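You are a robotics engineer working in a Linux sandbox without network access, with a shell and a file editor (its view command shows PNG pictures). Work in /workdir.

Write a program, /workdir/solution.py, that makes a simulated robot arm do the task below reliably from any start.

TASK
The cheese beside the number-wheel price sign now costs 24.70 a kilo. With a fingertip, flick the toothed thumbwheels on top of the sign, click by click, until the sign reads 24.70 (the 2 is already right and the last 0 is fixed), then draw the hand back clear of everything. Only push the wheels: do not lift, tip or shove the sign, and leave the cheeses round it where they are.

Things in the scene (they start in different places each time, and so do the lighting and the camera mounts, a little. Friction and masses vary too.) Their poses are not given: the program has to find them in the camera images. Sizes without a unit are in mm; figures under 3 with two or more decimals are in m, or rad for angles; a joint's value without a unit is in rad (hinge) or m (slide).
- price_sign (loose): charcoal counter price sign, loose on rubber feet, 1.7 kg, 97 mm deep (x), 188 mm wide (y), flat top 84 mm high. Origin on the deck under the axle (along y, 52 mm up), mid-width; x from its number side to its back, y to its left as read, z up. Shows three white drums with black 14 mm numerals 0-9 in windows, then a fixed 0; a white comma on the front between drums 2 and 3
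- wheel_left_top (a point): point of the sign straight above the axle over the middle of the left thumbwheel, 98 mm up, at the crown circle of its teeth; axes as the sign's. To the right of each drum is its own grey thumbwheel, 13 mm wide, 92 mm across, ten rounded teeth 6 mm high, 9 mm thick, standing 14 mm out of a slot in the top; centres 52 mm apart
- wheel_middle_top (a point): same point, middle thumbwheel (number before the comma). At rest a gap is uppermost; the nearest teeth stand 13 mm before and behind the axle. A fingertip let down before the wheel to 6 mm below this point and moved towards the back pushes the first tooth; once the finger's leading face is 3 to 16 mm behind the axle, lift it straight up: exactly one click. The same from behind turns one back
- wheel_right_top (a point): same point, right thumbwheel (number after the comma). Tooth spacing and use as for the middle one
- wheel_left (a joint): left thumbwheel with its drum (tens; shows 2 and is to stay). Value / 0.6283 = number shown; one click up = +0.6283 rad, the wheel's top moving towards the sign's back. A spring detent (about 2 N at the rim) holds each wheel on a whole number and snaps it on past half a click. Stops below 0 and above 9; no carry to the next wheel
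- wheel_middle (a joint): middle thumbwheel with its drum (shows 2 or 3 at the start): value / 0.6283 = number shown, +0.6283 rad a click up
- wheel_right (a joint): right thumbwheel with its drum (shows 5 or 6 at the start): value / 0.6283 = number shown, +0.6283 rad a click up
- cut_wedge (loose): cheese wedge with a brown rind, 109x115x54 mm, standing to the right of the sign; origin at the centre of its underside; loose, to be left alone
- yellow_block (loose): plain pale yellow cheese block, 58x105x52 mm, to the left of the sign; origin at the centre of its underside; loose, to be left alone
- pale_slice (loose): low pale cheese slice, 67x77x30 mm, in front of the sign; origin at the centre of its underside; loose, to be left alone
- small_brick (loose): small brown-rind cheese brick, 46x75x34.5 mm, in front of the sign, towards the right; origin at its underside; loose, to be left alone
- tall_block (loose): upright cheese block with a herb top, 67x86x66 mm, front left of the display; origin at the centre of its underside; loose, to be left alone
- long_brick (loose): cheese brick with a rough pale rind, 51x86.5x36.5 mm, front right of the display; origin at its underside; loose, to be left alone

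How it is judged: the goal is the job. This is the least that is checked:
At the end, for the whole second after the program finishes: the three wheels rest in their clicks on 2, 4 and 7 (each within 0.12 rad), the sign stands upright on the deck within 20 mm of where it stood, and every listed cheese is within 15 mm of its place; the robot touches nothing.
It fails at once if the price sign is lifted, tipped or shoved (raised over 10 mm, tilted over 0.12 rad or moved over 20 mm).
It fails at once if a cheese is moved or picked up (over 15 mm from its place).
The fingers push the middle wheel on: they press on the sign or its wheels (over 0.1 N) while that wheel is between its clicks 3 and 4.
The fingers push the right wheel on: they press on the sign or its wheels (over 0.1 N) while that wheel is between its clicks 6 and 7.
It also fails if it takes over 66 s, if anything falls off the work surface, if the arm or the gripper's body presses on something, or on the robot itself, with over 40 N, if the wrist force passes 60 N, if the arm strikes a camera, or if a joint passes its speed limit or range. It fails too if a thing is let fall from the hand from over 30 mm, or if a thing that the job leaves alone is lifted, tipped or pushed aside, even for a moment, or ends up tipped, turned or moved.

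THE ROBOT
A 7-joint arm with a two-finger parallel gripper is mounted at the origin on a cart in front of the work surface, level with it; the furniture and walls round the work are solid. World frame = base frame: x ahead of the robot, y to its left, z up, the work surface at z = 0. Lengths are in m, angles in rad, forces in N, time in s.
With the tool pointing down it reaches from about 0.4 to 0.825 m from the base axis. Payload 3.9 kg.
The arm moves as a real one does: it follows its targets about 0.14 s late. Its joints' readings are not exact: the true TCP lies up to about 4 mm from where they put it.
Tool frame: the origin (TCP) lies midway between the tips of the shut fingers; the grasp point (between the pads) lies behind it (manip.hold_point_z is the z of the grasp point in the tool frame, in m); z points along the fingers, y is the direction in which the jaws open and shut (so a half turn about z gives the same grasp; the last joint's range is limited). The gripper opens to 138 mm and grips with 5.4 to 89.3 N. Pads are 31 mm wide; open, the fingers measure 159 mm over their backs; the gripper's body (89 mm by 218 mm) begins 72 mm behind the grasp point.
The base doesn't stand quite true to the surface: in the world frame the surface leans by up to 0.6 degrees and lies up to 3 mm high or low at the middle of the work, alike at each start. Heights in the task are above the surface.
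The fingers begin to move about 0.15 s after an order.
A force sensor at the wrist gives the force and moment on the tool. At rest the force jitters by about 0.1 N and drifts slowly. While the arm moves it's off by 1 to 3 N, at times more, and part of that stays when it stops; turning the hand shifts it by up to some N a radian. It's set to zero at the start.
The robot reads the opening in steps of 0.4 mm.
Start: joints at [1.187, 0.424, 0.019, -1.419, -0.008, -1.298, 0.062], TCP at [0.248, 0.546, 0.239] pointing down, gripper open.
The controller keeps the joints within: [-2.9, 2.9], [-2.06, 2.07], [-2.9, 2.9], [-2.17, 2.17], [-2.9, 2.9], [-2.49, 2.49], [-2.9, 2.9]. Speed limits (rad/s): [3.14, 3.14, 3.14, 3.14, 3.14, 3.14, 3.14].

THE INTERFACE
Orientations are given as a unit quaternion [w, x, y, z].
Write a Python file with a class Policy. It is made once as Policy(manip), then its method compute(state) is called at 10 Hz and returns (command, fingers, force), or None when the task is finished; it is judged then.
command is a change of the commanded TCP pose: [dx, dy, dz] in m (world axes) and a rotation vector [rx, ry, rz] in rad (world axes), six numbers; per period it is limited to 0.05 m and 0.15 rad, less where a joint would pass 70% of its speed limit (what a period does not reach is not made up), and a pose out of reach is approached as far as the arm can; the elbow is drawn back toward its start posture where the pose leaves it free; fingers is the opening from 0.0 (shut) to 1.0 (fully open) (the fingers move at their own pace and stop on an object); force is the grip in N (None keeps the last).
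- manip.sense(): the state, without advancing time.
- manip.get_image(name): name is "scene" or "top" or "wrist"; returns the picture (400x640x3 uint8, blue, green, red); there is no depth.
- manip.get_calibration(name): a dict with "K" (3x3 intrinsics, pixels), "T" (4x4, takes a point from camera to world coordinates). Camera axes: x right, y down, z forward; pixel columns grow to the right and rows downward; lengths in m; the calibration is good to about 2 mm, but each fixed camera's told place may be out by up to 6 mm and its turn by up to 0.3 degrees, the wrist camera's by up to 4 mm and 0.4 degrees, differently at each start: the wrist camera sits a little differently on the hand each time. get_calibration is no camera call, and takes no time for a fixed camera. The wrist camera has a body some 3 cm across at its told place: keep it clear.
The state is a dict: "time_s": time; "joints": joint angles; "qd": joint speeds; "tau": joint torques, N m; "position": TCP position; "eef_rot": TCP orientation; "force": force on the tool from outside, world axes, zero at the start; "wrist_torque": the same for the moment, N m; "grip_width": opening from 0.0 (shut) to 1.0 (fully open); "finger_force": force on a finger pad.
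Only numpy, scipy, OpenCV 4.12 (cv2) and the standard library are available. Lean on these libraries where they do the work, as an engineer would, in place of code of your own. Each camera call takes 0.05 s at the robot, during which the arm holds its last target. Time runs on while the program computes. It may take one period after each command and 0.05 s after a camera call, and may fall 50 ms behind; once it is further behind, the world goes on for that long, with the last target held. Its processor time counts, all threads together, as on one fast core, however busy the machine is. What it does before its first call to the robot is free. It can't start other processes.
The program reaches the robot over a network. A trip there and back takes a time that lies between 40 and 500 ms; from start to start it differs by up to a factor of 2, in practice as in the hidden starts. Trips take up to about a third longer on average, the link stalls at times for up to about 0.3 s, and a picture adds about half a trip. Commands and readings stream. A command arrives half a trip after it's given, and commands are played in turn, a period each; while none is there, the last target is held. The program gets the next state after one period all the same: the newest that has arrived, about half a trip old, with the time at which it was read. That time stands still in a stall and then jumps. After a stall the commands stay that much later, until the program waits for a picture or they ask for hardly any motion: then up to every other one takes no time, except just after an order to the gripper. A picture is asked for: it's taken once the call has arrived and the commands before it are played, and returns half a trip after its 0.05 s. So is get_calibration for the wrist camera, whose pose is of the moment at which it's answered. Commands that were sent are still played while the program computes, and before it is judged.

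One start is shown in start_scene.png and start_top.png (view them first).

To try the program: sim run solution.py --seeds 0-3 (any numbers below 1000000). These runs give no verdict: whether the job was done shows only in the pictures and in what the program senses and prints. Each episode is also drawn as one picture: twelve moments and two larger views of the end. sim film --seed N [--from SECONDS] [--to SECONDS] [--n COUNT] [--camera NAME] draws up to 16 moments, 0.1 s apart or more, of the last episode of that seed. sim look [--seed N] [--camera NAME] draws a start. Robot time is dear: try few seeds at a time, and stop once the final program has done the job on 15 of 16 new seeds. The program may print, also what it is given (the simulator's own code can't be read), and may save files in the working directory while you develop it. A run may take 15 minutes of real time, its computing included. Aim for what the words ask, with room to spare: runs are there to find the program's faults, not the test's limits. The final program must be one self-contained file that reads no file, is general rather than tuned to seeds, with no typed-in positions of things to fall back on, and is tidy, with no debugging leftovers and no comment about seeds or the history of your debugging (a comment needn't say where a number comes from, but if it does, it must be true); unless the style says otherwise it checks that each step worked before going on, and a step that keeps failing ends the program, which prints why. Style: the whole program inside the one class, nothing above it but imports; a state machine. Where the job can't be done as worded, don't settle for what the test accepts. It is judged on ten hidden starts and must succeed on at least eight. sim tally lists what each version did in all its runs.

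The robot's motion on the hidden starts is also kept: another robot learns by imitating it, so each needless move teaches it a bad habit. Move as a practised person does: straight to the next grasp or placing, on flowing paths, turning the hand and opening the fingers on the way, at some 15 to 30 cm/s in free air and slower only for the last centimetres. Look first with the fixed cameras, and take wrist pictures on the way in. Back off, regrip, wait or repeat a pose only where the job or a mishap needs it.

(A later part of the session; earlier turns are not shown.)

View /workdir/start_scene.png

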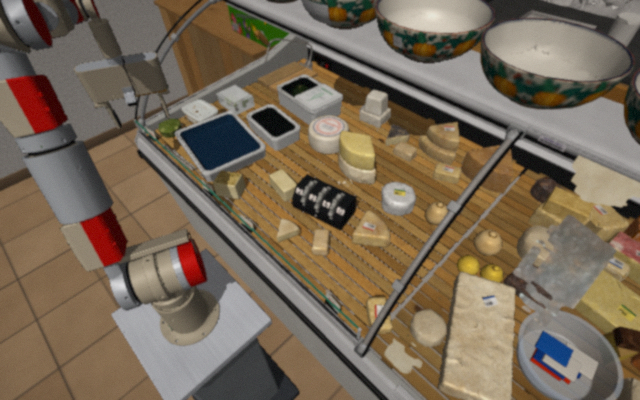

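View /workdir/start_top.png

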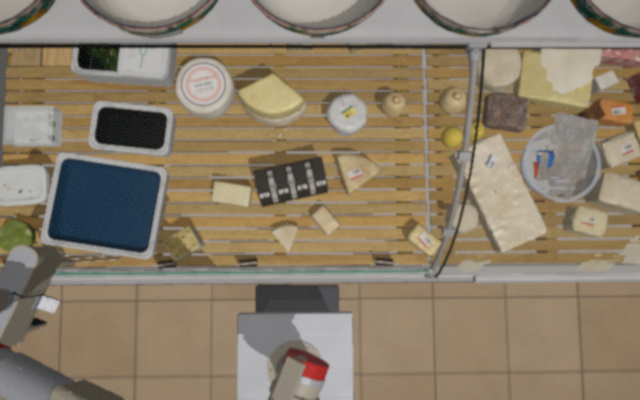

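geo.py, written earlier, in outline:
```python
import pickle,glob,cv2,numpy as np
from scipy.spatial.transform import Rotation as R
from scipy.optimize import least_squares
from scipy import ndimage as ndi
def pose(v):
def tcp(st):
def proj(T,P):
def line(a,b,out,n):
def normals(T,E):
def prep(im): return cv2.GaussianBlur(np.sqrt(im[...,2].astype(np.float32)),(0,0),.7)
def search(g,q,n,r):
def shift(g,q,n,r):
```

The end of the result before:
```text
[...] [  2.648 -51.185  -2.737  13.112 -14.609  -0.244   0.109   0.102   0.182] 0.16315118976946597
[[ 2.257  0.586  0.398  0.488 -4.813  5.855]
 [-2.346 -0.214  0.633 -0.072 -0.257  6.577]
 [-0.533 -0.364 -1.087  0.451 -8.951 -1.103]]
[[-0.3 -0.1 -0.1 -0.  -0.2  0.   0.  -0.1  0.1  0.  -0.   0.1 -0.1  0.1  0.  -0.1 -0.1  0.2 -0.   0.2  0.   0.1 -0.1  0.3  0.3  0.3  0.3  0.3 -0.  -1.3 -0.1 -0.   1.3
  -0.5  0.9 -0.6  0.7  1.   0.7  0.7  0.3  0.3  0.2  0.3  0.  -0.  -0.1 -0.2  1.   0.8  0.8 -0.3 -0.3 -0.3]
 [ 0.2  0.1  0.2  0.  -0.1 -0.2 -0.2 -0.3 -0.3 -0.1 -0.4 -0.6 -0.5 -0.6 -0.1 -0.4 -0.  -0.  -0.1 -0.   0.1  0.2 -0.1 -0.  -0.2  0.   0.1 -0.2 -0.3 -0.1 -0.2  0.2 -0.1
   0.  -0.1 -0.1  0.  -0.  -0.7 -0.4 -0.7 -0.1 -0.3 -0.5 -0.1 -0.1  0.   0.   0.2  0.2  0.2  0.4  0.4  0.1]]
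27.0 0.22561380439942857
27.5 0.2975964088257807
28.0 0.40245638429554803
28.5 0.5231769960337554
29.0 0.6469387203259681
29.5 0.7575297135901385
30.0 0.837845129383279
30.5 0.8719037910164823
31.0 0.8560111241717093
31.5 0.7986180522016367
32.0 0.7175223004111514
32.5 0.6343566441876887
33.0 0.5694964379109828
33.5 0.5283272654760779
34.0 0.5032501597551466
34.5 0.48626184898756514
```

```bash
cd /workdir; cat > solution.py <<'E'
import cv2
import numpy as np
from scipy.interpolate import PchipInterpolator
from scipy.ndimage import map_coordinates
from scipy.optimize import least_squares
from scipy.spatial.transform import Rotation


class Policy:
    """Sets the price sign to 24.70 by flicking its thumbwheels with one fingertip.

    The jaws stand apart along the sign's depth, since the shut pair is thicker
    than the gap between two teeth. The rear finger does the pushing, which
    leaves the wrist camera in front of the numerals.

    States: survey -> move -> inspect -> move -> inspect ... -> done or failed.
    Poses are 4x4 matrices in m; shapes and waypoints are in mm in the frame of
    the sign (or of the tool, for the hand).
    """

    PERIOD = 0.1
    MM = 0.001

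    # The job, from the left wheel to the right one.
    GOAL = (2, 4, 7)
    MIDDLE, RIGHT = 1, 2
    WHEEL_Y = (52.0, 0.0, -52.0)

    # The sign.
    AXLE_Z, TOP_Z, BACK_X, HALF_WIDTH = 52.0, 84.0, 44.6, 94.0
    TOOTH_CIRCLE, TOOTH_RADIUS, WHEEL_HALF_WIDTH = 41.5, 4.3, 6.6
    DRUM_RADIUS, DRUM_OFFSET, NUMERAL_ANGLE = 30.5, 26.0, np.radians(54)

    # The hand. Its camera is on the sign's left and its jaws part along the sign's x.
    FULL_OPENING, OPENING, FINGER_THICKNESS, GRIP = 138.0, 95.0, 10.5, 40.0
    TIP_Z = 0.0
    HAND_IN_SIGN = np.array([[0.0, 1.0, 0.0], [1.0, 0.0, 0.0], [0.0, 0.0, -1.0]])

    # Places of the lower edge of the pushing finger's back.
    FIRST_LOOK = (-30.0, -10.0, 140.0)
    CLEAR = (-45.0, -35.0, 180.0)
    HOVER_X, HOVER_Z = -32.0, 109.0
    # One click as (seconds, x of the leading face, z of the tip): down before
    # the tooth, along its arc over the axle, and straight up.
    STROKE = ((0.0, -27.0, 97.0), (0.3, -22.0, 91.5), (0.5, -5.0, 93.3),
              (0.35, 6.5, 93.3), (0.15, 7.0, 95.0), (0.3, 7.0, 106.0))

    TRAVEL_SPEED, HOP_SPEED = 0.22, 0.10
    FORCE_LIMIT = 12.0
    MAX_MISSES, MAX_LOOKS, DEADLINE = 4, 3, 58.0

    # Numerals as pen strokes in mm, x to the right and y down.
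    GLYPH_PIXEL = 0.4
    STROKES = {}

    def __init__(self, manip):
        self.manip = manip
        self.phase = "survey"
        self.commands = []
        self.target = None
        self.sign = None
        self.camera_in_tool = None
        self.intrinsics = None
        self.opening = self.OPENING
        self.numbers = [None, None, None]
        self.station = self.MIDDLE
        self.flick = None
        self.rest_force = None
        self.jammed = False
        self.height_trim = 0.0
        self.misses = 0
        self.bad_looks = 0
        self.glyphs = {n: self.draw_glyph(s) for n, s in self.STROKES.items()}

    # ------------------------------------------------------------ state machine

    def compute(self, state):
        steps = {"survey": self.survey, "move": self.move, "inspect": self.inspect}
        while self.phase in steps:
            command = steps[self.phase](state)
            if command is not None:
                return command, self.OPENING / self.FULL_OPENING, self.GRIP
        return None

    def survey(self, state):
        """Finds the sign from above and the camera on the hand, then sets off."""
        calibration = self.manip.get_calibration("wrist")
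        self.target = self.tool_pose(self.manip.sense())
        self.intrinsics = calibration["K"]
        self.camera_in_tool = self.find_camera(
            self.manip.get_image("wrist"), np.linalg.inv(self.target) @ calibration["T"])
        if self.camera_in_tool is None:
            return self.look_again("the finger pads are not seen in the wrist picture")
        self.sign = self.find_sign(self.manip.get_image("top"), self.manip.get_calibration("top"))
        if self.sign is None:
            return self.look_again("the sign is not found in the top picture")
        self.bad_looks = 0
        self.plan_travel(self.FIRST_LOOK)

    def move(self, state):
        """Plays the planned path; lifts off if the finger meets real resistance."""
        if self.flick and not self.jammed:
            if np.linalg.norm(state["force"] - self.rest_force) > self.FORCE_LIMIT:
                self.jammed = True
                x, y, z = self.fingertip()
                self.plan_path([(0.4, (x, y, max(z, self.HOVER_Z))),
                                (0.7, self.hover(self.flick[0]))])
                self.station = self.flick[0]
        if not self.commands:
            self.phase = "inspect"
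            return None
        command = self.commands.pop(0)
        self.target[:3, 3] += command[:3]
        self.target[:3, :3] = Rotation.from_rotvec(command[3:]).as_matrix() @ self.target[:3, :3]
        return command

    def inspect(self, state):
        """Measures the sign, reads it, checks the last click and plans the next."""
        image = self.manip.get_image("wrist")
        state = self.manip.sense()
        tool = self.tool_pose(state)
        self.opening = state["grip_width"] * self.FULL_OPENING
        if abs(self.opening - self.OPENING) > 5.0:
            return self.look_again("the jaws are not at their working opening")
        sign = self.measure_sign(image, tool)
        if sign is None:
            return self.look_again("the sign's edges are not found in the wrist picture")
        self.sign = sign
        view = np.linalg.inv(tool @ self.camera_in_tool) @ sign
        wanted = {self.station} if self.station is not None else {0, 1, 2}
        if self.flick:
            wanted.add(self.flick[0])
        readings = {wheel: self.read_number(image, view, wheel) for wheel in wanted}
        if None in readings.values():
            return self.look_again("a numeral cannot be read")
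        for wheel, number in readings.items():
            self.numbers[wheel] = number
        self.bad_looks = 0
        self.target = tool
        self.rest_force = state["force"]
        if self.flick:
            self.check_click()
        self.plan_next(state["time_s"])

    def check_click(self):
        """After a miss, the next stroke runs higher if it jammed, else lower."""
        wheel, before, direction = self.flick
        if self.jammed:
            self.height_trim += 1.2
        elif self.numbers[wheel] == before:
            self.height_trim -= 1.0
        if self.numbers[wheel] != before + direction:
            self.misses += 1
            print(f"wheel {wheel + 1} shows {self.numbers[wheel]}, not {before + direction}")
        self.flick, self.jammed = None, False

    def plan_next(self, now):
        wheel = self.next_wheel(self.numbers)
        if wheel is None and self.station is None:
            print("the sign reads {}{}.{}0".format(*self.numbers))
            self.phase = "done"
        elif wheel is not None and self.misses >= self.MAX_MISSES:
            self.fail(f"wheel {wheel + 1} does not click as it should")
        elif wheel is not None and now > self.DEADLINE:
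            self.fail("out of time")
        elif wheel is None or self.numbers[wheel] is None:
            self.station = wheel
            self.plan_travel(self.hover(wheel))
        else:
            self.plan_flick(wheel)

    def next_wheel(self, numbers):
        """The wheel to attend to; the left one only if it was seen to be wrong."""
        for wheel in (self.MIDDLE, self.RIGHT):
            if numbers[wheel] != self.GOAL[wheel]:
                return wheel
        return None if numbers[0] in (None, self.GOAL[0]) else 0

    def look_again(self, reason):
        self.bad_looks += 1
        if self.bad_looks >= self.MAX_LOOKS:
            return self.fail(reason)
        return np.zeros(6)

    def fail(self, reason):
        print("giving up:", reason)
        self.phase = "failed"

    # ------------------------------------------------------------------- motion

    def hover(self, wheel):
        """Where the finger waits before a wheel; for no wheel, clear of the sign."""
        return self.CLEAR if wheel is None else (self.HOVER_X, self.WHEEL_Y[wheel], self.HOVER_Z)

    def tip_in_tool(self):
        return np.array([0.0, self.opening / 2 + self.FINGER_THICKNESS, self.TIP_Z]) * self.MM

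    def fingertip(self):
        """The commanded place of the pushing fingertip in the sign's frame."""
        return self.apply(np.linalg.inv(self.sign) @ self.target, self.tip_in_tool()) / self.MM

    def plan_flick(self, wheel):
        """One click, running on to where the click after it would begin."""
        direction = 1 if self.numbers[wheel] < self.GOAL[wheel] else -1
        self.flick = (wheel, self.numbers[wheel], direction)
        expected = list(self.numbers)
        expected[wheel] += direction
        self.station = self.next_wheel(expected)

        # Turning back, the finger leads with its pad instead of its back.
        shift = 0.0 if direction > 0 else self.FINGER_THICKNESS
        stroke = [(seconds, (direction * x + shift, self.WHEEL_Y[wheel], z + self.height_trim))
                  for seconds, x, z in self.STROKE]
        here, entry = self.fingertip(), stroke[0][1]
        path = []
        if np.linalg.norm(here[:2] - entry[:2]) > 30.0:
            above = (entry[0], entry[1], self.HOVER_Z)
            path.append((self.hop_time(here, above), above))
            here = above
        path += [(self.hop_time(here, entry), entry)] + stroke[1:]
        end = self.hover(self.station)
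        self.plan_path(path + [(self.hop_time(path[-1][1], end), end)])

    def hop_time(self, start, end):
        return 0.25 + np.linalg.norm(np.subtract(end, start)) * self.MM / self.HOP_SPEED

    def plan_path(self, waypoints):
        """A smooth path without overshoot through (seconds, fingertip place) pairs."""
        times = np.cumsum([0.0] + [seconds for seconds, _ in waypoints])
        places = [self.fingertip()] + [place for _, place in waypoints]
        # Doubling the end points makes the path start and end at rest.
        curve = PchipInterpolator(np.r_[-1.0, times, times[-1] + 1.0],
                                  [places[0]] + places + [places[-1]])
        ticks = np.linspace(0.0, times[-1], int(round(times[-1] / self.PERIOD)) + 1)
        self.queue(curve(ticks), np.clip(ticks / times[1], 0.0, 1.0))

    def plan_travel(self, place):
        """A straight minimum-jerk move, turning the hand on the way."""
        start = self.fingertip()
        way = np.subtract(place, start)
        seconds = 0.5 + np.linalg.norm(way) * self.MM / self.TRAVEL_SPEED
        u = np.linspace(0.0, 1.0, int(round(seconds / self.PERIOD)) + 1)
        share = u ** 3 * (10 - 15 * u + 6 * u ** 2)
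        self.queue(start + share[:, None] * way, share)

    def queue(self, places, turn_share):
        """Turns fingertip places into commands, squaring the hand to the sign."""
        start = Rotation.from_matrix(self.target[:3, :3])
        square = Rotation.from_matrix(self.sign[:3, :3] @ self.HAND_IN_SIGN)
        turns = turn_share[:, None] * (square * start.inv()).as_rotvec()
        reach = (Rotation.from_rotvec(turns) * start).apply(self.tip_in_tool())
        tcp = self.apply(self.sign, places * self.MM) - reach
        # The closing holds let the arm catch up before the next picture.
        self.commands = list(np.diff(np.hstack([tcp, turns]), axis=0)) + [np.zeros(6)] * 2
        self.phase = "move"

    # ------------------------------------------------------- finding things

    def find_sign(self, image, calibration):
        """Rough pose: a dark slab with three pale stripes, in a plan view of the counter."""
        pixel, size = 3.0, 240
        x, y = np.meshgrid(np.arange(-19, 20) * pixel, np.arange(-34, 35) * pixel)
        pattern = np.where((abs(x) < 48.5) & (abs(y) < self.HALF_WIDTH), 0.2, 1.0)
        for wheel_y in self.WHEEL_Y:
            pattern[(abs(y - wheel_y) < self.WHEEL_HALF_WIDTH) & (abs(x) < 40)] = 0.8
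        pattern = cv2.GaussianBlur(pattern.astype(np.float32), (0, 0), 0.8)
        brightness = image.max(axis=2)
        projection = calibration["K"] @ np.linalg.inv(calibration["T"])[:3]
        grid = np.array([[pixel, 0, -pixel * size / 2], [0, pixel, -pixel * size / 2],
                         [0, 0, self.TOP_Z], [0, 0, 1 / self.MM]]) * self.MM

        def match(yaw):
            frame = self.pose([0.6, 0.0, 0.0, 0.0, 0.0, yaw])  # the middle of the arm's reach
            plan = cv2.warpPerspective(brightness, projection @ frame @ grid, (size, size),
                                       flags=cv2.INTER_LINEAR | cv2.WARP_INVERSE_MAP)
            scores = cv2.matchTemplate(plan.astype(np.float32), pattern, cv2.TM_CCOEFF_NORMED)
            _, score, _, (u, v) = cv2.minMaxLoc(scores)
            centre = frame @ grid @ [u + pattern.shape[1] // 2, v + pattern.shape[0] // 2, 1]
            return score, yaw, centre[0], centre[1]

        yaw = max(match(a) for a in np.radians(np.arange(-48, 49, 6)))[1]
        score, yaw, x, y = max(match(yaw + a) for a in np.radians([-3, -1.5, 0, 1.5, 3]))
        return self.pose([x, y, 0.0, 0.0, 0.0, yaw]) if score > 0.6 else None

    def find_camera(self, image, told):
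        """The camera's pose on the hand, from the outlines of the wide-open pads."""
        inner, outer = self.FULL_OPENING / 2, self.FULL_OPENING / 2 + 2.65
        near, far, heel, toe = 13.1, -14.7, -51.2, -2.7
        edges = []
        for s in (1, -1):
            edges += [
                self.edge((near, s * outer, heel + 3), (near, s * outer, toe - 3), (0, s, 0), 20),
                self.edge((near - 3, s * outer, heel), (far + 3, s * outer, heel), (0, s, 0), 20),
                self.edge((near - 3, s * inner, toe), (far + 3, s * inner, toe), (0, -s, 0), 8),
                self.edge((far, s * inner, heel + 3), (far, s * inner, toe - 3), (0, -s, 0), 8)]
        view = self.fit_edges(image, np.linalg.inv(told), np.vstack(edges), 14, [0.003] * 3)
        return None if view is None else np.linalg.inv(view)

    def measure_sign(self, image, tool):
        """The sign's pose from the edges of its case, windows and wheels."""
        camera = tool @ self.camera_in_tool
        view = np.linalg.inv(camera) @ self.sign
        edges = self.sign_edges(np.linalg.inv(view)[:3, 3] / self.MM)
        reach = 40 if self.rest_force is None else 12
        view = self.fit_edges(image, view, edges, reach, [0.004, 0.004, 0.1], self.hand_mask(image))
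        return None if view is None else camera @ view

    def sign_edges(self, eye):
        """The sign's edges that stand out when seen from the place eye."""
        top, back = self.TOP_Z, self.BACK_X
        edges = [self.edge((back, 88, top), (back, -88, top), (1, 0, 0), 40)]
        for s in (1, -1):
            y = s * self.HALF_WIDTH
            edges += [self.edge((-12, y, top), (38, y, top), (0, s, 0), 20),
                      self.edge((-17, y, 80.4), (-42, y, 50.3), (0, s, 0), 10)]
        for wheel_y in self.WHEEL_Y:
            y = wheel_y + self.DRUM_OFFSET
            edges.append(self.edge((-20.1, y + 9, 82.4), (-20.1, y - 7, 82.4), (-1, 0, -1), 8))
            for s in (1, -1):
                if s * (eye[1] - wheel_y) > 10:  # this flank is in view, so its rim is no outline
                    continue
                for tooth in np.radians([-54, -18, 18, 54]):
                    centre = self.on_circle(self.TOOTH_CIRCLE, tooth) + [
                        0, wheel_y + s * self.WHEEL_HALF_WIDTH, self.AXLE_Z]
                    for angle in np.radians([-49, -22, 4, 31]) + tooth / 2:
                        point = centre + self.on_circle(self.TOOTH_RADIUS, angle)
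                        along = point + self.on_circle(1.0, angle + np.pi / 2)
                        edges.append(self.edge(point, along, (0, -s, 0), 1))
        return np.vstack(edges)

    def hand_mask(self, image):
        """True where the wrist picture is not covered by the hand."""
        view = np.linalg.inv(self.camera_in_tool)
        mask = np.ones(image.shape[:2], np.uint8)
        gap = self.opening / 2 - 2
        for s in (1, -1):
            corners = [(x, s * y, z) for x in (-17, 17)
                       for y, z in ((gap, 2), (gap + 15, 2), (gap, -70), (gap + 26, -70))]
            outline = self.project(view, np.array(corners) * self.MM).astype(np.int32)
            cv2.fillConvexPoly(mask, cv2.convexHull(outline), 0)
        mask[int(self.project(view, np.array([17, 0, -70]) * self.MM)[1]):] = 0
        return mask

    def fit_edges(self, image, view, edges, reach, turn_sigma, mask=None):
        """Refines an object's pose in the camera frame so that its edges meet the picture's.

        The first guess may be out by reach pixels. Returns None for a poor fit.
        """
        shade = cv2.GaussianBlur(np.sqrt(image[..., 2].astype(np.float32)), (0, 0), 0.7)
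        mask = np.ones(shade.shape, np.uint8) if mask is None else mask

        def visible_edges(view):
            pixels = self.project(view, edges)
            points, along, bright = pixels[:, 0], *(pixels[:, 1:] - pixels[:, :1]).swapaxes(0, 1)
            normals = along[:, ::-1] * [1, -1] / np.linalg.norm(along, axis=1)[:, None]
            normals *= np.sign(np.sum(bright * normals, axis=1))[:, None]
            seen = map_coordinates(mask, points[:, ::-1].T, order=0) > 0
            return edges[seen, 0], points[seen], normals[seen]

        model, points, normals = visible_edges(view)
        if len(model) < 60:
            return None
        view = view.copy()
        depth = self.apply(view, model)[:, 2].mean()
        view[:2, 3] += self.best_shift(shade, points, normals, reach) * depth / self.intrinsics[0, 0]

        change = np.zeros(6)
        for radius in (6, 4, 2):
            model, points, normals = visible_edges(view @ self.pose(change))
            found, sharp = self.snap_to_edges(shade, points, normals, radius)

            def errors(change):
                off = self.project(view @ self.pose(change), model) - found
                return np.r_[np.sum(off * normals, axis=1)[sharp], 0.5 * change[3:] / turn_sigma]

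            result = least_squares(errors, change, loss="cauchy", f_scale=radius / 6,
                                   x_scale="jac", max_nfev=12)
            change = result.x
        self.fit_share = np.sum(abs(result.fun[:-3]) < 0.7) / max(len(model), 60)
        return view @ self.pose(change) if self.fit_share > 0.55 else None

    @staticmethod
    def best_shift(shade, points, normals, reach):
        """The shift in pixels that puts most edge points on a rising slope."""
        slopes = [cv2.Sobel(shade, -1, 1, 0) / 8, cv2.Sobel(shade, -1, 0, 1) / 8]
        votes = np.zeros((2 * reach + 1, 2 * reach + 1))
        for point, normal in zip(points, normals):
            gx, gy = (cv2.getRectSubPix(slope, votes.shape, tuple(point)) for slope in slopes)
            votes += np.clip(normal[0] * gx + normal[1] * gy, 0.0, 0.7)
        return np.array(cv2.minMaxLoc(cv2.GaussianBlur(votes, (0, 0), 1.0))[3]) - reach

    @staticmethod
    def snap_to_edges(shade, points, normals, radius):
        """The steepest rise along each normal, and whether it is a clear one."""
        steps = np.arange(-radius - 0.5, radius + 0.51, 0.25)
        rays = points[:, None] + steps[:, None] * normals[:, None]
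        profile = map_coordinates(shade, [rays[..., 1], rays[..., 0]], order=1, mode="nearest")
        rise, steps = profile[:, 4:] - profile[:, :-4], steps[2:-2]
        peak, height = rise.argmax(axis=1), rise.max(axis=1)
        near_peak = abs(steps - steps[peak][:, None]) < 1.6
        weights = np.clip(rise - 0.6 * height[:, None], 0.0, None) * near_peak + 1e-9
        offset = weights @ steps / weights.sum(axis=1)
        sharp = (height > 0.4) & (peak > 0) & (peak < len(steps) - 1)
        return points + offset[:, None] * normals, sharp

    # ---------------------------------------------------------- reading numerals

    def unroll_drum(self, image, view, wheel):
        """The drum's face in its window, flat and upright."""
        right, down = np.meshgrid(np.arange(-24, 25) * self.GLYPH_PIXEL,
                                  np.arange(-24, 25) * self.GLYPH_PIXEL)
        angle = self.NUMERAL_ANGLE + down / self.DRUM_RADIUS
        surface = np.dstack([-self.DRUM_RADIUS * np.sin(angle),
                             self.WHEEL_Y[wheel] + self.DRUM_OFFSET - right,
                             self.AXLE_Z + self.DRUM_RADIUS * np.cos(angle)])
        pixels = self.project(view, surface * self.MM).astype(np.float32)
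        return cv2.remap(cv2.cvtColor(image, cv2.COLOR_BGR2GRAY), pixels, None, cv2.INTER_CUBIC)

    def read_number(self, image, view, wheel):
        return None

    def draw_glyph(self, strokes):
        return None

    # ----------------------------------------------------------------- geometry

    def edge(self, start, end, bright_side, count):
        """Samples of a straight edge: each a point, one further along, one on its bright side."""
        points = np.linspace(start, end, count)
        along = np.subtract(end, start) / np.linalg.norm(np.subtract(end, start))
        return np.stack([points, points + along, points + bright_side], axis=1) * self.MM

    def project(self, view, points):
        rays = self.apply(view, points) @ self.intrinsics.T
        return rays[..., :2] / rays[..., 2:]

    @staticmethod
    def on_circle(radius, angle):
        return radius * np.array([np.sin(angle), 0.0, np.cos(angle)])

    @staticmethod
    def apply(pose, points):
        return points @ pose[:3, :3].T + pose[:3, 3]

    @staticmethod
    def pose(vector):
        """The matrix of a shift and a rotation vector."""
        matrix = np.eye(4)
        matrix[:3, :3] = Rotation.from_rotvec(vector[3:]).as_matrix()
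        matrix[:3, 3] = vector[:3]
        return matrix

    def tool_pose(self, state):
        turn = Rotation.from_quat(state["eef_rot"], scalar_first=True)
        return self.pose(np.r_[state["position"], turn.as_rotvec()])
E
cat > dev_base.py <<'E'

import pickle,time
np.set_printoptions(suppress=True,precision=2,linewidth=170)
Base=Policy
class Logged(Base):
    TAG='r'
    def __init__(s,m):
        super().__init__(m); s.log=[]; s.pics=[]
    def compute(s,st):
        c=super().compute(st)
        if s.sign is not None:
            s.log.append((st,s.apply(np.linalg.inv(s.sign)@s.tool_pose(st),s.tip_in_tool())*1000,s.fingertip(),s.flick,s.sign.copy()))
        if c is None: pickle.dump((s.log,s.pics,s.camera_in_tool,s.intrinsics),open('d/%s%d.pkl'%(s.TAG,time.time()*1000),'wb'))
        return c
    def find_camera(s,im,told):
        r=super().find_camera(im,told)
        if r is not None: d=np.linalg.inv(told)@r; print('cam',d[:3,3]*1000,Rotation.from_matrix(d[:3,:3]).as_rotvec(degrees=True),round(s.fit_share,2))
        return r
    def measure_sign(s,im,tool):
        r=super().measure_sign(im,tool); st=s.manip.sense()
        s.pics.append((im,tool,s.sign,r,st,s.station))
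        if r is None: print('nofit',s.fit_share)
        else: print('t %.1f'%st['time_s'],'sign',s.apply(r,np.array([0,-.026,.092]))*1000,Rotation.from_matrix(r[:3,:3]).as_euler('xyz',degrees=True),'share %.2f'%s.fit_share,'track',(tool[:3,3]-s.target[:3,3])*1000,'qd %.3f'%abs(st['qd']).max(),'q4 %.2f'%st['joints'][3])
        return r
E
cat > dev_touch.py <<'E'
class Policy(Logged):
    TAG='t'
    n=0
    def inspect(s,st):
        s.n+=1
        if s.n in (1,2,4):
            im=s.manip.get_image('wrist'); st=s.manip.sense(); tool=s.tool_pose(st); s.opening=st['grip_width']*138
            s.sign=s.measure_sign(im,tool); s.target=tool; s.rest_force=st['force']
        if s.n==1: s.plan_travel(s.hover(2))
        elif s.n==2: s.plan_path([(1,(20,-80,105)),(.8,(20,-80,89)),(.5,(20,-80,88.9))]); s.k=0
        elif s.n==3:
            s.k+=1
            if s.k==8: s.f0=st['force']
            if s.k>8 and (st['force'][2]-s.f0[2]>1.5 or s.k>70): s.plan_path([(.8,(20,-80,110)),(1,s.hover(1))]); return
            s.n=2; s.commands=[np.array([0,0,-.00018,0,0,0])]; s.phase='move'
        else: s.phase='done'
E
cat solution.py dev_base.py dev_touch.py > run.py; sim run run.py --seeds 2-4
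cat > lt.py <<'E'
import pickle,glob,numpy as np
for f in sorted(glob.glob('d/t*.pkl')):
    log=pickle.load(open(f,'rb'))[0];print(f)
    print(' '.join('%.1f/%.1f:%.1f'%(l[2][2],l[1][2],l[0]['force'][2]) for l in log if l[1][2]<88))
E
python3 lt.py
```

```text
seed 2: ran (14.9 s)
  peaks (forces smoothed over 0.04 s; joint_speed as a share of its limit): {'wrist_N': 5.07, 'joint_speed': 0.36}
  printed:
    cam [-0.72 -0.79 -1.49] [-0.06 -0.33 -0.21] 0.87
    t 4.1 sign [534.99  -4.14  93.08] [-0.49 -0.07  0.37] share 0.91 track [ 6.33 -3.71  6.18] qd 0.017 q4 -1.92
    t 5.3 sign [533.89  -4.63  93.31] [-0.58  0.08  0.27] share 0.91 track [ 0.26 -1.75  0.29] qd 0.007 q4 -1.97
    t 13.5 sign [534.59  -4.89  93.26] [-0.63 -0.12  0.16] share 0.93 track [-0.28  2.39 -0.17] qd 0.008 q4 -1.99
seed 3: ran (14.7 s)
  peaks (forces smoothed over 0.04 s; joint_speed as a share of its limit): {'wrist_N': 3.47, 'joint_speed': 0.37}
  printed:
    cam [-0.56  1.84  1.41] [ 0.05 -0.13  0.13] 0.87
    t 4.4 sign [ 512.71 -126.55   93.41] [-0.44  0.02 -2.58] share 0.91 track [ 7.19 -4.06  5.65] qd 0.037 q4 -1.92
    t 5.6 sign [ 512.2  -124.97   93.43] [-0.44  0.12 -2.47] share 0.86 track [-0.3  -0.23  0.48] qd 0.019 q4 -1.95
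    t 13.3 sign [ 512.53 -125.93   93.95] [-0.65 -0.   -2.63] share 0.91 track [0.27 1.61 0.16] qd 0.003 q4 -2.02
seed 4: ran (2.53 s)
  peaks (forces smoothed over 0.04 s; joint_speed as a share of its limit): {'wrist_N': 1.45, 'joint_speed': 0.01}
  printed:
    giving up: the finger pads are not seen in the wrist picture
seed 2 drawn, picture: /workdir/pics/film_8_2.png
seed 3 drawn, picture: /workdir/pics/film_8_3.png
seed 4 drawn, picture: /workdir/pics/film_8_4.png
3 run
d/t1799215764937.pkl

d/t1799215781891.pkl
88.9/87.9:-0.5 88.9/87.4:-0.5 88.7/86.9:-0.5 88.5/86.5:-1.0 88.4/87.1:-0.7 88.2/87.8:-0.6 87.1/87.9:-0.7 86.9/87.8:-0.8 86.7/87.6:-0.6 86.6/87.4:-0.6 86.4/87.2:-0.6 86.2/87.0:-0.6 86.0/86.9:-0.5 85.8/86.7:-0.7 85.7/86.5:-0.4 85.5/86.3:-0.6 85.3/86.1:-0.7 85.1/85.9:-0.5 84.9/85.8:-0.5 84.8/85.6:-0.4 84.6/85.4:-0.5 84.4/85.2:-0.5 84.2/85.0:-0.5 84.0/84.9:-0.5 83.9/84.7:-0.7 83.7/84.5:-0.6 83.5/84.4:0.4 84.6/84.4:1.1 87.6/84.4:1.2 91.9/84.4:3.2 96.8/84.4:2.1 101.6/84.7:-1.2 105.9/86.5:-0.8
d/t1799215783714.pkl
88.7/87.7:-0.4 88.5/87.4:-0.4 88.4/87.1:-0.3 88.2/86.8:-0.0 88.0/86.5:-0.6 87.8/87.0:-0.2 87.6/87.4:-0.2 87.5/87.6:-0.4 87.3/87.7:-0.5 87.1/87.6:-0.3 86.9/87.5:-0.3 86.7/87.4:-0.3 86.6/87.2:-0.4 86.4/87.0:-0.4 86.2/86.8:-0.4 86.0/86.6:-0.4 85.8/86.4:-0.3 85.7/86.3:-0.4 85.5/86.1:-0.3 85.3/86.0:-0.4 85.1/85.7:-0.1 84.9/85.6:-0.4 84.8/85.5:-0.3 84.6/85.3:-0.2 84.4/85.1:-0.3 84.2/85.0:-0.5 84.0/84.8:-0.3 83.9/84.7:-0.5 83.7/84.5:-0.3 83.5/84.4:-0.5 83.3/84.2:-0.4 83.1/84.1:-0.4 83.0/84.0:-0.3 82.8/83.9:0.7 83.9/83.9:1.6 87.0/83.9:2.7 91.4/83.8:3.8 96.4/83.8:4.9 101.4/83.8:5.3 105.7/84.0:-0.8 108.8/86.2:-0.2
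```

```bash
cd /workdir; sim look --seed 4 --camera wrist; ls pics
```

```text
picture: /workdir/pics/look_1.png
film_5_0.png
film_5_1.png
film_8_2.png
film_8_3.png
film_8_4.png
look_1.png
```

View /workdir/pics/look_1.png

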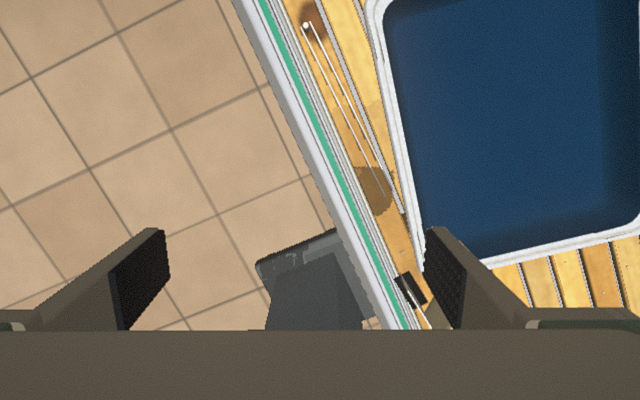

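```bash
cd /workdir; cp pics/look_1.png d/w4.png; for s in $(seq 5 28); do p=$(sim look --seed $s --camera wrist | awk '{print $2}'); mv $p d/w$s.png;  p=$(sim look --seed $s --camera top | awk '{print $2}'); mv $p d/top$s.png; done
cat > tp.py <<'E'
from geo import *
from solution import Policy
import time
P=Policy(None);P.intrinsics=K;o=[]
for s in range(4,29):
    im=cv2.imread('d/w%d.png'%s);t=time.time();r=P.find_camera(im,HE);t=time.time()-t
    if r is None: print(s,'FAIL',P.fit_share);r=HE
    else: d=np.linalg.inv(HE)@r;print(s,d[:3,3]*1000,R.from_matrix(d[:3,:3]).as_rotvec(degrees=True),round(P.fit_share,2),round(t,2))
    q=proj(np.linalg.inv(r),np.array([(x,s*y,z) for s in (1,-1) for x,y,z in((13.1,71.65,-51.2),(13.1,71.65,-2.7),(-14.7,69,-2.7),(-14.7,71.65,-51.2))])/1000)
    o.append(draw(im,q,k=1)[200:380,60:540])
cv2.imwrite('v0.png',np.vstack([np.hstack(o[i:i+4]) for i in range(0,24,4)]))
E
python3 tp.py
```

View /workdir/v0.png

```text
4 [-0.48  3.83 -2.62] [-0.01 -0.27  0.29] 0.91 0.03
5 [-1.43  5.38 -0.74] [-0.01 -0.33 -0.11] 0.91 0.02
6 [-2.04  1.38  2.85] [ 0.04 -0.16  0.15] 0.88 0.02
7 [1.22 2.   0.94] [ 0.08 -0.47  0.28] 0.88 0.02
8 [1.25 1.1  0.69] [ 0.01 -0.48 -0.17] 0.88 0.02
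9 [-1.83  1.39  1.4 ] [-0.27 -0.4   0.01] 0.89 0.03
10 [ 1.92  0.52 -2.37] [-0.01 -0.2   0.2 ] 0.88 0.02
11 [-0.55 -0.29 -1.91] [-0.03 -0.67  0.11] 0.94 0.02
12 [-0.61  2.84  2.88] [ 0.02 -0.14  0.01] 0.91 0.02
13 [-1.82  1.34  1.94] [-0.17 -0.56 -0.04] 0.91 0.02
14 [-2.07  0.32  0.36] [-0.07 -0.07  0.06] 0.92 0.02
15 [2.85 2.25 2.85] [ 0.04 -0.19  0.03] 0.88 0.02
16 [ 0.66 -0.27  1.76] [ 0.01 -0.49 -0.04] 0.92 0.02
17 [0.41 3.81 3.23] [-0.01 -0.44 -0.2 ] 0.92 0.02
18 [-0.85 -0.74  2.15] [-0.02 -0.39 -0.12] 0.92 0.02
19 [1.43 0.67 0.04] [-0.25 -0.29 -0.21] 0.88 0.02
20 [-0.87  2.    1.74] [ 0.04 -0.22  0.08] 0.87 0.02
21 [0.17 3.2  1.49] [-0.02 -0.59  0.05] 0.91 0.02
22 [-0.36  0.95 -1.47] [-0.12 -0.46  0.28] 0.9 0.02
23 [-4.9   0.94  0.27] [ 0.01  0.28 -1.35] 0.71 0.03
24 [ 2.42  5.53 -0.31] [-0.04 -0.2   0.21] 0.91 0.02
25 [1.64 0.28 0.06] [-0.09 -0.12  0.23] 0.89 0.02
26 [-0.24 -0.94  0.32] [ 0.04 -0.12 -0.13] 0.92 0.02
27 [-1.91  2.65 -1.19] [-0.07 -0.63  0.08] 0.93 0.02
28 [ 1.59  3.71 -0.74] [-0.27 -0.43  0.01] 0.92 0.02
```

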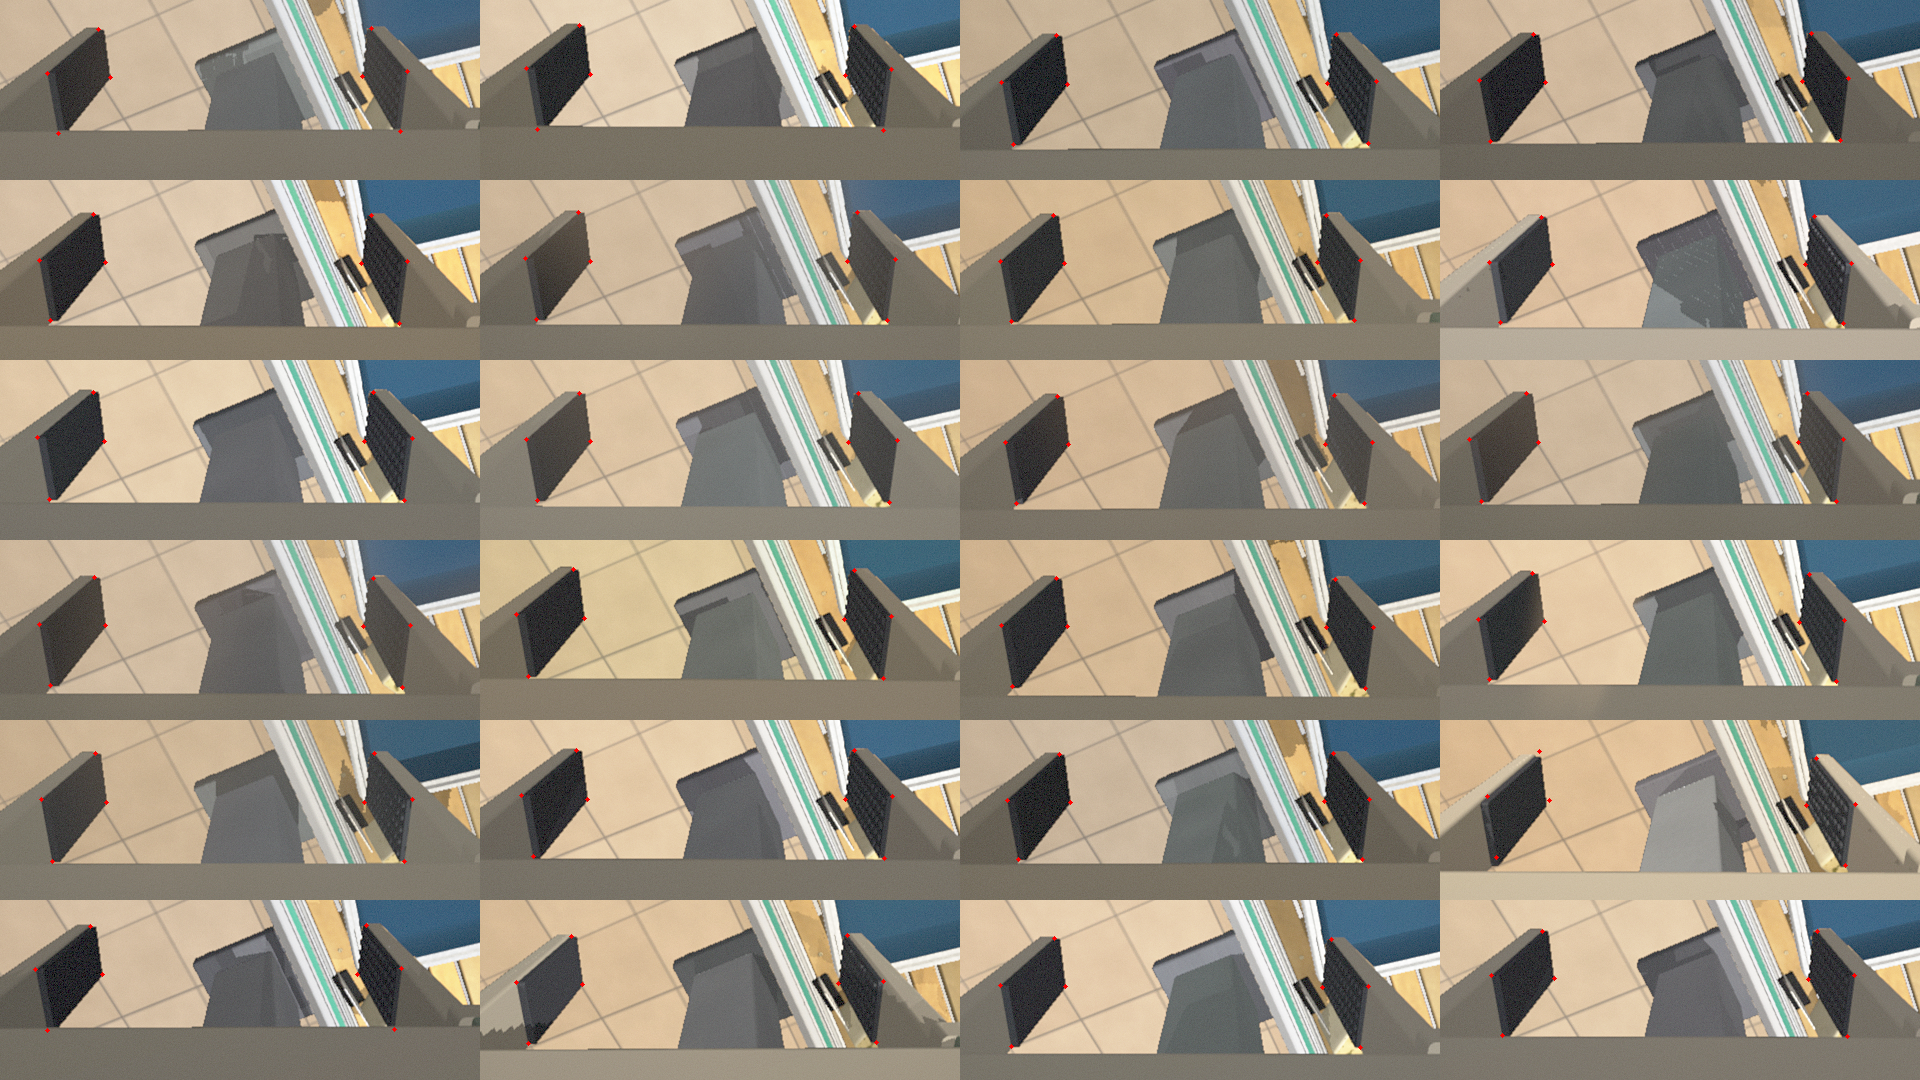

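```bash
cd /workdir; python3 - <<'E'
s=open('solution.py').read()
old=s[s.index("        model, points, normals = visible_edges(view)\n        if len(model) < 60"):s.index("        change = np.zeros(6)\n")]
new='''        model = visible_edges(view)[0]
        if len(model) < 60:
            return None
        centre = self.apply(view, model).mean(axis=0)
        slopes = [cv2.Sobel(shade, -1, 1, 0) / 8, cv2.Sobel(shade, -1, 0, 1) / 8]
        guesses = []
        for farther in np.linspace(-0.03, 0.03, 7):
            guess = view.copy()
            guess[:3, 3] += farther * centre
            score, shift = self.best_shift(slopes, *visible_edges(guess)[1:], reach)
            guess[:2, 3] += shift * centre[2] / self.intrinsics[0, 0]
            guesses.append((score, guess))
        view = max(guesses, key=lambda guess: guess[0])[1]

'''
s=s.replace(old,new)
old=s[s.index("    def best_shift"):s.index("    @staticmethod\n    def snap_to")]
new='''    def best_shift(slopes, points, normals, reach):
        """The score and the shift in pixels that puts most edge points on a rising slope."""
        votes = np.zeros((2 * reach + 1, 2 * reach + 1), np.float32)
        for point, (nx, ny) in zip(points.tolist(), normals.tolist()):
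            gx, gy = (cv2.getRectSubPix(slope, votes.shape, point) for slope in slopes)
            votes += np.clip(nx * gx + ny * gy, 0.0, 0.7)
        _, score, _, best = cv2.minMaxLoc(cv2.GaussianBlur(votes, (0, 0), 1.0))
        return score / len(points), np.array(best) - reach

'''
s=s.replace(old,new).replace("for radius in (6, 4, 2):","for radius in (5, 3, 2):").replace("np.vstack(edges), 14, [0.003] * 3)","np.vstack(edges), 18, [0.004] * 3)")
s=s.replace('''                return command, self.OPENING / self.FULL_OPENING, self.GRIP''','''                fingers = 1.0 if self.phase == "survey" else self.OPENING / self.FULL_OPENING
                return command, fingers, self.GRIP''')
open('solution.py','w').write(s)
E
python3 tp.py
cat > fing3.py <<'E'
from geo import *
from solution import Policy
P=Policy(None);P.intrinsics=K
ims=[cv2.imread('d/w%d.png'%s) for s in range(4,29)]+[s['wrist'][0] for s in S]
def model(g,h=69):
    z0,z1,xn,xf=g;t=2.65;E=[]
    for s in (1,-1):
        E+=[line((xn,s*(h+t),z0+3),(xn,s*(h+t),z1-3),(0,s,0),20),line((xn-3,s*(h+t),z0),(xf+5,s*(h+t),z0),(0,s,0),20)]
        E+=[line((xn-3,s*h,z1),(xf+3,s*h,z1),(0,-s,0),8),line((xf,s*h,z0+6),(xf,s*h,z1-3),(0,-s,0),8)]
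    return np.vstack(E)
g=np.array([-51.2,-2.7,13.1,-14.7]);C=[P.find_camera(im,HE) for im in ims]
d=np.array([c[:3,3]-HE[:3,3] for c in C])*1000;print('tool-frame mean',d.mean(0),'sd',d.std(0))
res=[]
for im,c in zip(ims,C):
    T=np.linalg.inv(c);q,n=normals(T,model(g));p,ok=search(prep(im),q,n,2);res.append(np.where(ok,((p-q)*n).sum(1),np.nan))
print(np.nanmedian(res,0).reshape(2,-1).round(1))
E
python3 fing3.py; sim film --seed 4 --camera wrist --n 6
```

```text
4 [-0.44  3.83 -2.61] [-0.01 -0.28  0.29] 0.91 0.03
5 [-1.43  5.37 -0.74] [-0.02 -0.33 -0.11] 0.91 0.03
6 [-1.98  1.42  2.85] [ 0.05 -0.18  0.16] 0.88 0.03
7 [1.24 2.09 0.92] [ 0.11 -0.47  0.28] 0.88 0.03
8 [1.23 1.12 0.68] [ 0.02 -0.47 -0.17] 0.88 0.03
9 [-1.76  1.35  1.42] [-0.28 -0.43  0.01] 0.89 0.04
10 [ 1.96  0.51 -2.36] [-0.01 -0.21  0.2 ] 0.88 0.04
11 [-0.55 -0.33 -1.9 ] [-0.04 -0.67  0.11] 0.94 0.04
12 [-0.53  2.87  2.88] [ 0.03 -0.16  0.01] 0.91 0.04
13 [-1.79  1.25  1.97] [-0.21 -0.57 -0.04] 0.91 0.04
14 [-2.02  0.25  0.38] [-0.09 -0.09  0.06] 0.92 0.04
15 [2.91 2.3  2.85] [ 0.06 -0.21  0.03] 0.89 0.04
16 [ 0.69 -0.25  1.76] [ 0.01 -0.5  -0.04] 0.92 0.03
17 [0.39 3.8  3.23] [-0.01 -0.44 -0.2 ] 0.92 0.04
18 [-0.86 -0.77  2.15] [-0.03 -0.39 -0.13] 0.92 0.04
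19 [1.4  0.63 0.05] [-0.27 -0.28 -0.21] 0.88 0.03
20 [-0.83  2.05  1.73] [ 0.06 -0.23  0.08] 0.87 0.03
21 [0.2  3.18 1.5 ] [-0.02 -0.6   0.05] 0.91 0.03
22 [-0.36  0.85 -1.44] [-0.15 -0.46  0.28] 0.91 0.03
23 [-0.92  0.61  3.07] [ 0.   -0.34 -0.15] 0.86 0.03
24 [ 2.47  5.48 -0.29] [-0.06 -0.22  0.21] 0.91 0.03
25 [1.68 0.2  0.08] [-0.12 -0.13  0.23] 0.89 0.03
26 [-0.23 -0.9   0.31] [ 0.05 -0.12 -0.13] 0.92 0.03
27 [-1.9   2.57 -1.17] [-0.1  -0.63  0.08] 0.92 0.03
28 [ 1.62  3.66 -0.72] [-0.29 -0.44  0.01] 0.92 0.03
tool-frame mean [-1.64 -0.04  0.14] sd [1.73 1.5  1.68]
[[ 0.1  0.   0.1 -0.  -0.  -0.1 -0.1 -0.  -0.  -0.1 -0.1 -0.1 -0.1 -0.2 -0.2 -0.1 -0.2 -0.2 -0.2 -0.2  0.   0.1  0.   0.   0.   0.   0.  -0.   0.   0.  -0.  -0.  -0.
  -0.  -0.  -0.1 -0.1 -0.1 -0.1 -0.1  0.2 -0.   0.1 -1.1  0.1 -0.9 -0.4 -0.3 -0.8 -0.7 -0.6 -0.6 -0.4 -0.4 -0.5 -0.5]
 [-0.1 -0.  -0.1 -0.   0.  -0.   0.   0.   0.   0.1  0.1  0.1  0.1  0.2  0.2  0.2  0.2  0.2  0.2  0.2  0.  -0.   0.  -0.   0.   0.   0.   0.   0.   0.1  0.   0.   0.1
   0.   0.   0.1  0.   0.   0.   0.   0.2  0.3  0.2  0.1  0.2  0.1  0.1  0.1  1.1  0.9  0.9  0.8  0.7  0.6  0.5  0.4]]
picture: /workdir/pics/part_0_4.png
```

View /workdir/pics/part_0_4.png

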